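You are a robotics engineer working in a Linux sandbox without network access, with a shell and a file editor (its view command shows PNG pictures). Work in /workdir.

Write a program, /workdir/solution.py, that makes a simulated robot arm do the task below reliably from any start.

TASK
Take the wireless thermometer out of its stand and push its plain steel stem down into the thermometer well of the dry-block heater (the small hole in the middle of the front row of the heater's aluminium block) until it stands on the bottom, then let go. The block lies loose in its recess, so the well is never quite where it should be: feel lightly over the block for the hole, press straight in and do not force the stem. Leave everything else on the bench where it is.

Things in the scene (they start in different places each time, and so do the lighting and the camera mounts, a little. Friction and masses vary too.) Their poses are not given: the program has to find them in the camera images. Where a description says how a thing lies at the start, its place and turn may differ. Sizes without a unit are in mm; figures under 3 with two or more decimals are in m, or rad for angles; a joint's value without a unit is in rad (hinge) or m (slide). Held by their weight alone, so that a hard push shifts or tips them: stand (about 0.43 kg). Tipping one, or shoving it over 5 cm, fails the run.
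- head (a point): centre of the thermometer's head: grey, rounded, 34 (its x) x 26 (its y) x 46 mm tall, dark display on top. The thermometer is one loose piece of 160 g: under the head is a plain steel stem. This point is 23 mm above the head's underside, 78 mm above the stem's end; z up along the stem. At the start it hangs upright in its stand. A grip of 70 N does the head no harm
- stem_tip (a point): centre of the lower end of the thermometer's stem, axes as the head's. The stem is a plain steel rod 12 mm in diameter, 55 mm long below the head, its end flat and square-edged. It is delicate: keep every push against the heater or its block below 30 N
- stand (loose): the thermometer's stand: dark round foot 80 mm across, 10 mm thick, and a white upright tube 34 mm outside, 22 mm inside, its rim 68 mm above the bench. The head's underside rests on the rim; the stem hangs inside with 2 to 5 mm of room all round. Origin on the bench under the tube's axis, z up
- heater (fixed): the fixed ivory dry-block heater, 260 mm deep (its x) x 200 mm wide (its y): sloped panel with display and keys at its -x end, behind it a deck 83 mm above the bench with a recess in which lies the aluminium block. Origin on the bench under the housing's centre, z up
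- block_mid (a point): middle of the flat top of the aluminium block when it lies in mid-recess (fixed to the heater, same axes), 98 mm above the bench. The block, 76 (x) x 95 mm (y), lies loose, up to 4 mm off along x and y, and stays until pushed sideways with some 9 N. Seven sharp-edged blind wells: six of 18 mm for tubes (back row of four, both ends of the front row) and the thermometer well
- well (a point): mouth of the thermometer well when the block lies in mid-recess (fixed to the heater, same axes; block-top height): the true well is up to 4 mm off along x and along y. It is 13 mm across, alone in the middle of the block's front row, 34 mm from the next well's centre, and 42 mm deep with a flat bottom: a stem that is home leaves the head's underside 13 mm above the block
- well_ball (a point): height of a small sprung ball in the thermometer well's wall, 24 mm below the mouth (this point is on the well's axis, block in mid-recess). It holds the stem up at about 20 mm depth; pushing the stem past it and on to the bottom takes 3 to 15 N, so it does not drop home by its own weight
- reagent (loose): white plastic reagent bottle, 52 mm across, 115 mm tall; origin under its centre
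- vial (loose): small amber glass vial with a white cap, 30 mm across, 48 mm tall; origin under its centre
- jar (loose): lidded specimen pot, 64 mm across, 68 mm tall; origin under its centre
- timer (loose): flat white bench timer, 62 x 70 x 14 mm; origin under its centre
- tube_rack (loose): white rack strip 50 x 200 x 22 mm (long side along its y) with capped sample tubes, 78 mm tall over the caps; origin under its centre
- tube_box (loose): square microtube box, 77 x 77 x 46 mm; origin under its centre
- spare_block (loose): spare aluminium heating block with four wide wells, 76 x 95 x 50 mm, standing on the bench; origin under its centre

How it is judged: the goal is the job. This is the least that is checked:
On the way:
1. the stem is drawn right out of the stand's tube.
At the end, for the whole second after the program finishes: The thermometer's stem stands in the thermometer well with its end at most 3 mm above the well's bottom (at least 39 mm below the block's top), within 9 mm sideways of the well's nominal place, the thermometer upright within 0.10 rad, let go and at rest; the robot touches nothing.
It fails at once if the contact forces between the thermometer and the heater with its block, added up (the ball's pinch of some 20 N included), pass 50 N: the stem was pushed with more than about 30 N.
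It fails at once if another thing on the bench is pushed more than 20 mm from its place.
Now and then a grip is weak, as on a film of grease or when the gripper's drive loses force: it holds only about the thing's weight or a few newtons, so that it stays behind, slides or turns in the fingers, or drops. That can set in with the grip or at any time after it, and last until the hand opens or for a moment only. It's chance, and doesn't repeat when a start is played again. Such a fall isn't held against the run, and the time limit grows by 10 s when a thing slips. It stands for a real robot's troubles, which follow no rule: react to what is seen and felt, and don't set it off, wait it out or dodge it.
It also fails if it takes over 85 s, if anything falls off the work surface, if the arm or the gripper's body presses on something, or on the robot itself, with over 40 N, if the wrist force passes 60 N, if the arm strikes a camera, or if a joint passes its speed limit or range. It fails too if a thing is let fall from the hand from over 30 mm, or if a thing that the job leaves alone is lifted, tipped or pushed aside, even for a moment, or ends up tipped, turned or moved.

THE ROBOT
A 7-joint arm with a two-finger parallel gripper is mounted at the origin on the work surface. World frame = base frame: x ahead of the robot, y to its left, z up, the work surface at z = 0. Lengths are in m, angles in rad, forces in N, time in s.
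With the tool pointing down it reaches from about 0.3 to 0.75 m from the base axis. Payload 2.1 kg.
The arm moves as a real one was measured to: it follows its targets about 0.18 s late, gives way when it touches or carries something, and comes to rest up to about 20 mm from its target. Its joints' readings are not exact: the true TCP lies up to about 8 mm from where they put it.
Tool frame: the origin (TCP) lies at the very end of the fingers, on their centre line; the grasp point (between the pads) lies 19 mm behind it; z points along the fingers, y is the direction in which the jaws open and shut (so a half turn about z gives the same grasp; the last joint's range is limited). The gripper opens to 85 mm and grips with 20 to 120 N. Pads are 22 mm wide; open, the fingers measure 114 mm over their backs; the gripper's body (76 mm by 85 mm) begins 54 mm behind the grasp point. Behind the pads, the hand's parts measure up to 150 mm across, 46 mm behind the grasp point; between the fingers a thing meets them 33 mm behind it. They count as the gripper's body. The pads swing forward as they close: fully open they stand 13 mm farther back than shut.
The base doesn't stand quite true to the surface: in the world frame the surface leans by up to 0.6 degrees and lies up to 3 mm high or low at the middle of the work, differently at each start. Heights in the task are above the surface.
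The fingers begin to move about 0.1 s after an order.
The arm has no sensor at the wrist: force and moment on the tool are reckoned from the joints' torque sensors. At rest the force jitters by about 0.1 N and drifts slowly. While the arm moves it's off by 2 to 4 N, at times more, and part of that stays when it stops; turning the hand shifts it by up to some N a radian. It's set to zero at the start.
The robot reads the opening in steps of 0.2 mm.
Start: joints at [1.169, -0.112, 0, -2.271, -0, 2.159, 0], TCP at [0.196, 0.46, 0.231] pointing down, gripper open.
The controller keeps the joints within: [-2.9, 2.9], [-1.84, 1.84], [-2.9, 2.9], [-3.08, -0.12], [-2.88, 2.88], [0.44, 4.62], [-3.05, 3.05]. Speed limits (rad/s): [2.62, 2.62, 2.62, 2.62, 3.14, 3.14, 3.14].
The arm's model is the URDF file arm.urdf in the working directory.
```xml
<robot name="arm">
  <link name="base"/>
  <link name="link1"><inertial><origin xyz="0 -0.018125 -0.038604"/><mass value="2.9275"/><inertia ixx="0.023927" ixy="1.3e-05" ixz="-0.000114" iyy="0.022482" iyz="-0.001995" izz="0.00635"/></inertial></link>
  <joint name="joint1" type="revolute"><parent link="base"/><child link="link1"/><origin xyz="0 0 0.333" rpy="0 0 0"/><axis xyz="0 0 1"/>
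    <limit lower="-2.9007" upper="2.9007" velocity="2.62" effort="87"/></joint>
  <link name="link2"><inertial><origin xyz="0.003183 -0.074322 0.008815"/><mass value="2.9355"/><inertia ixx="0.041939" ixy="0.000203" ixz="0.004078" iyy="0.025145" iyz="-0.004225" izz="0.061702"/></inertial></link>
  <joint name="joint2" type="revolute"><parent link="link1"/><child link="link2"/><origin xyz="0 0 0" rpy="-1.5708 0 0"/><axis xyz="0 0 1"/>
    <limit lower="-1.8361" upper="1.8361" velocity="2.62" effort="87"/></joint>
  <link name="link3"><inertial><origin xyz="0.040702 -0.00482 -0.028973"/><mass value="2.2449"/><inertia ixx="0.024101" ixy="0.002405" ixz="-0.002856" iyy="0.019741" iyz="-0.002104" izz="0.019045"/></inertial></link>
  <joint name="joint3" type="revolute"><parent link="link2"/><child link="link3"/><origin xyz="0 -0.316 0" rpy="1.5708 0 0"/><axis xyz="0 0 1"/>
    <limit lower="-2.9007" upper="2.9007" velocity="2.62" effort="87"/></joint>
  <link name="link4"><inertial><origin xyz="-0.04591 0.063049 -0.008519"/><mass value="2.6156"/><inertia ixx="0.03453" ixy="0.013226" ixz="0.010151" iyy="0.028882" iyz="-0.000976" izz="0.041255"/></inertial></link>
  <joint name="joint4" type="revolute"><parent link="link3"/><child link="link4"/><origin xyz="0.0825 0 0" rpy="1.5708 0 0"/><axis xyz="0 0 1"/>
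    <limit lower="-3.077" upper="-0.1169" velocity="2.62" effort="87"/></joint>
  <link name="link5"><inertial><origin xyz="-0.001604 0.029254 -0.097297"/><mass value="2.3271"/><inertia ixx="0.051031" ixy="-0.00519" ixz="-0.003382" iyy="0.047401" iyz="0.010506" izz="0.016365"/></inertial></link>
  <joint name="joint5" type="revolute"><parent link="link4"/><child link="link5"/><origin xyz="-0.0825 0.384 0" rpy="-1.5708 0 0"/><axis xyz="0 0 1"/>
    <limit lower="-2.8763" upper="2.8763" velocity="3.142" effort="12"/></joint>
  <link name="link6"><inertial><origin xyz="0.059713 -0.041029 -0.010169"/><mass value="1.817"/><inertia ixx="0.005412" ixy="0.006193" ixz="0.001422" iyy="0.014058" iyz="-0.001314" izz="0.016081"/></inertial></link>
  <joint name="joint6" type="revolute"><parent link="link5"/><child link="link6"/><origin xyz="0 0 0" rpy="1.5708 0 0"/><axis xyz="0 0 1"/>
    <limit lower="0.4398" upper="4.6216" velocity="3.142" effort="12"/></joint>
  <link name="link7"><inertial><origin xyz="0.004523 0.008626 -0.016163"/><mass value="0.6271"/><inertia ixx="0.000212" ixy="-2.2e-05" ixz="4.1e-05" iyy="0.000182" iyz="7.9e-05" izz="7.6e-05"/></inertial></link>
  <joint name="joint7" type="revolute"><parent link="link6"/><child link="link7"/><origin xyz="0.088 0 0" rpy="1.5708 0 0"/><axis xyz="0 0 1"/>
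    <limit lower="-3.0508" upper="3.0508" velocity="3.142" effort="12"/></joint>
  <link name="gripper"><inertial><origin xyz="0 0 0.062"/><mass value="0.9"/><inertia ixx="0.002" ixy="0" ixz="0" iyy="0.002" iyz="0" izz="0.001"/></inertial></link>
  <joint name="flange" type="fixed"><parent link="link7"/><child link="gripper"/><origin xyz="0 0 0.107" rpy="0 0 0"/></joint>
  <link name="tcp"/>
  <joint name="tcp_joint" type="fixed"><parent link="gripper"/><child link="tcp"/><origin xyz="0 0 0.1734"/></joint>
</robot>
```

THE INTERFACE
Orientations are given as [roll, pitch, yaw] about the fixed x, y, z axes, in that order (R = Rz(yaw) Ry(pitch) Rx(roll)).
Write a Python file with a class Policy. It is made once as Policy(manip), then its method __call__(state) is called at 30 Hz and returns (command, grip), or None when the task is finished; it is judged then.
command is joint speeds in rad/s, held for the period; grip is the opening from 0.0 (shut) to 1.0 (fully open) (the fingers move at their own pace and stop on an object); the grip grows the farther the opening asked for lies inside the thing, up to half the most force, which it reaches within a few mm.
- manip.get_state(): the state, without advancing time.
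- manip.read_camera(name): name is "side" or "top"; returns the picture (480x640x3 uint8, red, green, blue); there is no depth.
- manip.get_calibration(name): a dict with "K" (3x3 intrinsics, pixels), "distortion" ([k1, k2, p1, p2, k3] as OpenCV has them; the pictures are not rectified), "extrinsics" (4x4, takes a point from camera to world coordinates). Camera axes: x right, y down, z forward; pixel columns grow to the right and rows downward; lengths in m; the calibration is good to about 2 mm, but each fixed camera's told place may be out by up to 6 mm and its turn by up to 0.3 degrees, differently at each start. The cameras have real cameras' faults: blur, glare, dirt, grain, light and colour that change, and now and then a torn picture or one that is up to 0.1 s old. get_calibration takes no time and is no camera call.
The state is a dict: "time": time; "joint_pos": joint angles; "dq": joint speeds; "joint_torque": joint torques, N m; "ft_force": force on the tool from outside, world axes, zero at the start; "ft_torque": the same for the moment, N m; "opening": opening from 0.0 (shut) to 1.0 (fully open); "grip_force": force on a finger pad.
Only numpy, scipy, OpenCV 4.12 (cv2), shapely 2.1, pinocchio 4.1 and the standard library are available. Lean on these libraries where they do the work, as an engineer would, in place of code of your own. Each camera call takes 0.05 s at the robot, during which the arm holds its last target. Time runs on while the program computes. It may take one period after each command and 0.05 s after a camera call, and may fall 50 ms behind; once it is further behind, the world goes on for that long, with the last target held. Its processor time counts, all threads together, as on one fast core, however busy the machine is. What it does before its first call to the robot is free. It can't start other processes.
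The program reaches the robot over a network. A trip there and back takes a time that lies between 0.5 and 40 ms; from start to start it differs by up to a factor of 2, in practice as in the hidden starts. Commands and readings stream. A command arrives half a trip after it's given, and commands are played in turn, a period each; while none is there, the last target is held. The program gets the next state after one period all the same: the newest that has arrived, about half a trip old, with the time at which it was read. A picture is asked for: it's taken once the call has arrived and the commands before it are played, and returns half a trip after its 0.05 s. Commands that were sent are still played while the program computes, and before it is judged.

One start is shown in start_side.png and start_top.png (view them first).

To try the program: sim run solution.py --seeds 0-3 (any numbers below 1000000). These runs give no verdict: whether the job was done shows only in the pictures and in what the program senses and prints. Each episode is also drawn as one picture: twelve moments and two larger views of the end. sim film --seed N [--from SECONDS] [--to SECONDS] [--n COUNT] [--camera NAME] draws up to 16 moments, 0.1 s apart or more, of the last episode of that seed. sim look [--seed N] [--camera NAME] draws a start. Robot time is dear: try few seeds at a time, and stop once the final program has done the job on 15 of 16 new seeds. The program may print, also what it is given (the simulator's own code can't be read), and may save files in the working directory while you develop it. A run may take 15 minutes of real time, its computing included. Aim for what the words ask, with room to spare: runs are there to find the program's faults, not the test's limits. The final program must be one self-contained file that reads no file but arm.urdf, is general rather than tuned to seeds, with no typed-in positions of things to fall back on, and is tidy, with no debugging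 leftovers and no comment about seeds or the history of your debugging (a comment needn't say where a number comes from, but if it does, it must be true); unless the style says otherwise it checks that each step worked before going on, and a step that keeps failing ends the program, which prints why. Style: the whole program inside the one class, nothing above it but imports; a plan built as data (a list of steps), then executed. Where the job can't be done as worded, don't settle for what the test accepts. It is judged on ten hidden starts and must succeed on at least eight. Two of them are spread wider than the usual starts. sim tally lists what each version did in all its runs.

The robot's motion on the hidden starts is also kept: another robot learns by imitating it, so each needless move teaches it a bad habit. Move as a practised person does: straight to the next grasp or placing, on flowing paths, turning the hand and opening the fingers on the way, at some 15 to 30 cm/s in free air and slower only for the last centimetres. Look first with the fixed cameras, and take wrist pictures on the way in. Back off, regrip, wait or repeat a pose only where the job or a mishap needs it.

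View /workdir/start_side.png

View /workdir/start_top.png

```bash
cd /workdir; ls -la; sim --help; sim run --help; sim look --help; sim film --help; nproc; python3 --version
```

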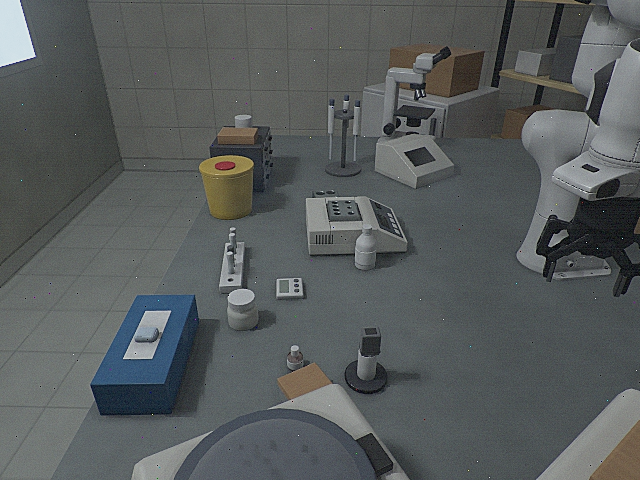

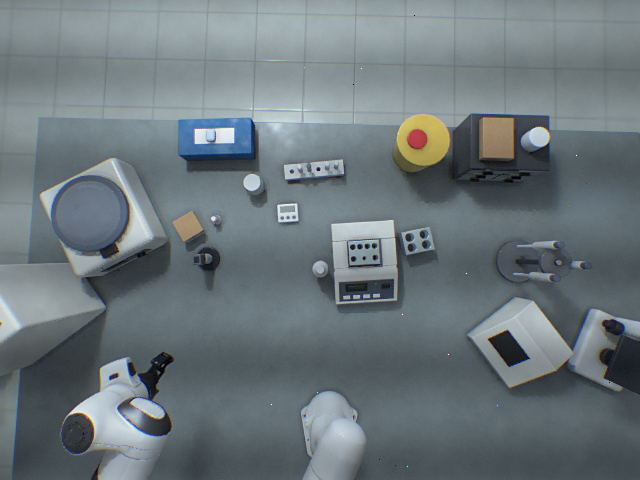

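```text
total 1004
drwxr-xr-x  3 agent agent   4096 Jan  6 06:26 .
drwxr-xr-x 23 root  root    4096 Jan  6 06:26 ..
-rw-r--r--  1 agent agent   3548 Jan  1  1970 arm.urdf
drwxr-xr-x  2 agent agent   4096 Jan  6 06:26 pics
-rw-r--r--  1 agent agent 582305 Jan  1  1970 start_side.png
-rw-r--r--  1 agent agent 422017 Jan  1  1970 start_top.png
usage: sim [-h] {run,look,film,tally} ...

positional arguments:
  {run,look,film,tally}

options:
  -h, --help            show this help message and exit
usage: sim run [-h] [--seeds SEEDS] [--film] program

positional arguments:
  program

options:
  -h, --help     show this help message and exit
  --seeds SEEDS
  --film
usage: sim look [-h] [--seed SEED] [--camera CAMERA]

options:
  -h, --help       show this help message and exit
  --seed SEED
  --camera CAMERA
usage: sim film [-h] [--seed SEED] [--from START] [--to STOP] [--n N]
                [--camera CAMERA]

options:
  -h, --help       show this help message and exit
  --seed SEED
  --from START
  --to STOP
  --n N
  --camera CAMERA
4
Python 3.13.15
```

```bash
cd /workdir; for s in 0 1; do sim look --seed $s; done; ls -la pics; sim tally; python3 -c "import matplotlib" ; pip list 2>/dev/null
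```

```text
picture: /workdir/pics/look_1.png
picture: /workdir/pics/look_2.png
total 860
drwxr-xr-x 2 agent agent   4096 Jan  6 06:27 .
drwxr-xr-x 3 agent agent   4096 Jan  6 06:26 ..
-rw-r--r-- 1 agent agent 429575 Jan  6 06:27 look_1.png
-rw-r--r-- 1 agent agent 441598 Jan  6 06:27 look_2.png
no runs yet
Traceback (most recent call last):
  File "<string>", line 1, in <module>
    import matplotlib
ModuleNotFoundError: No module named 'matplotlib'
```

View /workdir/pics/look_1.png

View /workdir/pics/look_2.png

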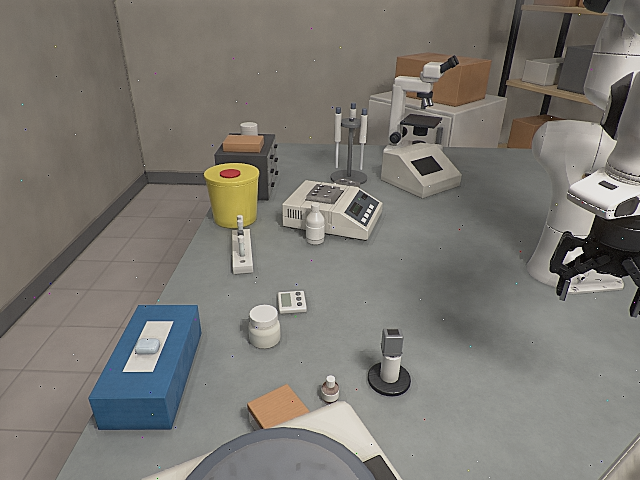

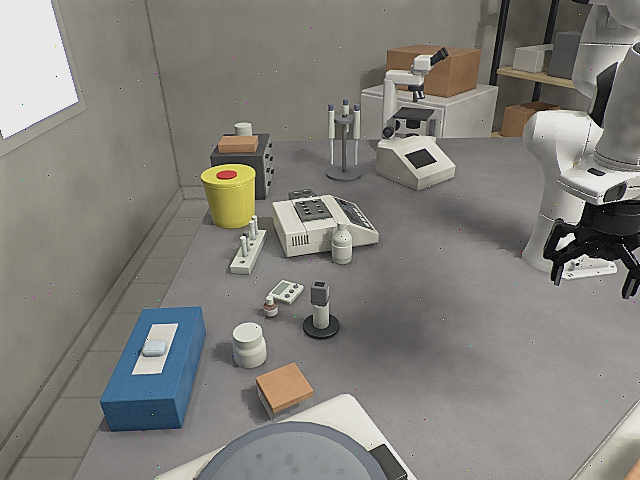

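```bash
cd /workdir; mkdir -p data dev; cat > dev/cap.py <<'E'
import numpy as np, pickle, os, time
class Policy:
    def __init__(s, m):
        s.m=m
    def __call__(s, st):
        m=s.m
        d={'st':st}
        for n in ('top','side'):
            d[n]=[m.read_camera(n) for _ in range(5)]
            d[n+'_cal']=m.get_calibration(n)
        k=len(os.listdir('/workdir/data'))
        pickle.dump(d,open('/workdir/data/c%03d.pkl'%k,'wb'))
        print(k, m.get_state()['time'])
        if k==0: print(st, d['top_cal'], d['side_cal'])
        return None
E
time sim run dev/cap.py --seeds 0-7; ls data pics
```

```text
seed 0: ran (1.81 s)
  peaks (forces smoothed over 0.04 s; joint_speed as a share of its limit): {'wrist_N': 0.03, 'joint_speed': 0.0}
  printed:
    1 0.5083
seed 1: ran (1.81 s)
  peaks (forces smoothed over 0.04 s; joint_speed as a share of its limit): {'wrist_N': 0.05, 'joint_speed': 0.0}
  printed:
    0 0.5083
    {'time': 0.0, 'joint_pos': array([ 1.16900290e+00, -1.07347290e-01,  3.05126626e-06, -2.27070815e+00,
            4.65682350e-06,  2.15907806e+00, -6.90441143e-06]), 'dq': array([-0.00234868, -0.00019393,  0.00295888,  0.00186025,  0.00162023,
            0.00215655,  0.00139635]), 'joint_torque': array([-2.09537317e-01, -2.73104241e+01, -3.33712192e-01,  2.32769991e+01,
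            6.67067065e-01,  2.51251566e+00,  1.33262626e-02]), 'ft_force': array([0., 0., 0.]), 'ft_torque': array([ 0.00312823, -0.00715726,  0.00211755]), 'grip_force': 0.0, 'opening': 1.0011475409836064} {'K': array([[366.18,   0.  , 321.49],
           [  0.  , 366.23, 235.12],
           [  0.  ,   0.  ,   1.  ]]), 'distortion': array([-0.03299,  0.0374 ,  0.00034, -0.00014, -0.01302]), 'extrinsics': array([[-2.01175762e-02, -9.95343265e-01,  9.42712479e-02,
             4.92894350e-01],
           [-9.99795497e-01,  2.02222781e-02,  1.55363196e-04,
             3.02575198e-02],
           [-2.06101910e-03, -9.42488436e-02, -9.95546537e-01,
             1.24245677e+00],
           [ 0.00000000e+00,  0.00000000e+00,  0.00000000e+00,
             1.00000000e+00]])} {'K': array([[461.38,   0.  , 319.5 ],
           [  0.  , 461.38, 239.5 ],
           [  0.  ,   0.  ,   1.  ]]), 'distortion': array([-0.,  0.,  0.,  0.,  0.]), 'extrinsics': array([[-0.99990422,  0.00531119,  0.01278031,  0.58941064],
           [-0.00847157,  0.4953488 , -0.86865287,  1.03178949],
           [-0.01094429, -0.86867794, -0.49525636,  0.65508442],
           [ 0.        ,  0.        ,  0.        ,  1.        ]])}
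seed 2: ran (1.81 s)
  peaks (forces smoothed over 0.04 s; joint_speed as a share of its limit): {'wrist_N': 0.03, 'joint_speed': 0.0}
  printed:
    3 0.5083
seed 3: ran (1.96 s, 0.15 s of it while the program computed)
  peaks (forces smoothed over 0.04 s; joint_speed as a share of its limit): {'wrist_N': 0.06, 'joint_speed': 0.0}
  printed:
    2 0.6583
seed 4: ran (1.81 s)
  peaks (forces smoothed over 0.04 s; joint_speed as a share of its limit): {'wrist_N': 0.03, 'joint_speed': 0.0}
  printed:
    5 0.5083
seed 5: ran (1.81 s)
  peaks (forces smoothed over 0.04 s; joint_speed as a share of its limit): {'wrist_N': 0.05, 'joint_speed': 0.0}
  printed:
    4 0.5083
seed 6: ran (1.81 s)
  peaks (forces smoothed over 0.04 s; joint_speed as a share of its limit): {'wrist_N': 0.04, 'joint_speed': 0.0}
  printed:
    6 0.5083
seed 7: ran (1.81 s)
  peaks (forces smoothed over 0.04 s; joint_speed as a share of its limit): {'wrist_N': 0.04, 'joint_speed': 0.0}
  printed:
    7 0.5083
8 run
data:
c000.pkl
c001.pkl
c002.pkl
c003.pkl
c004.pkl
c005.pkl
c006.pkl
c007.pkl

pics:
look_1.png
look_2.png

real	0m29.264s
user	0m0.024s
sys	0m0.012s
```

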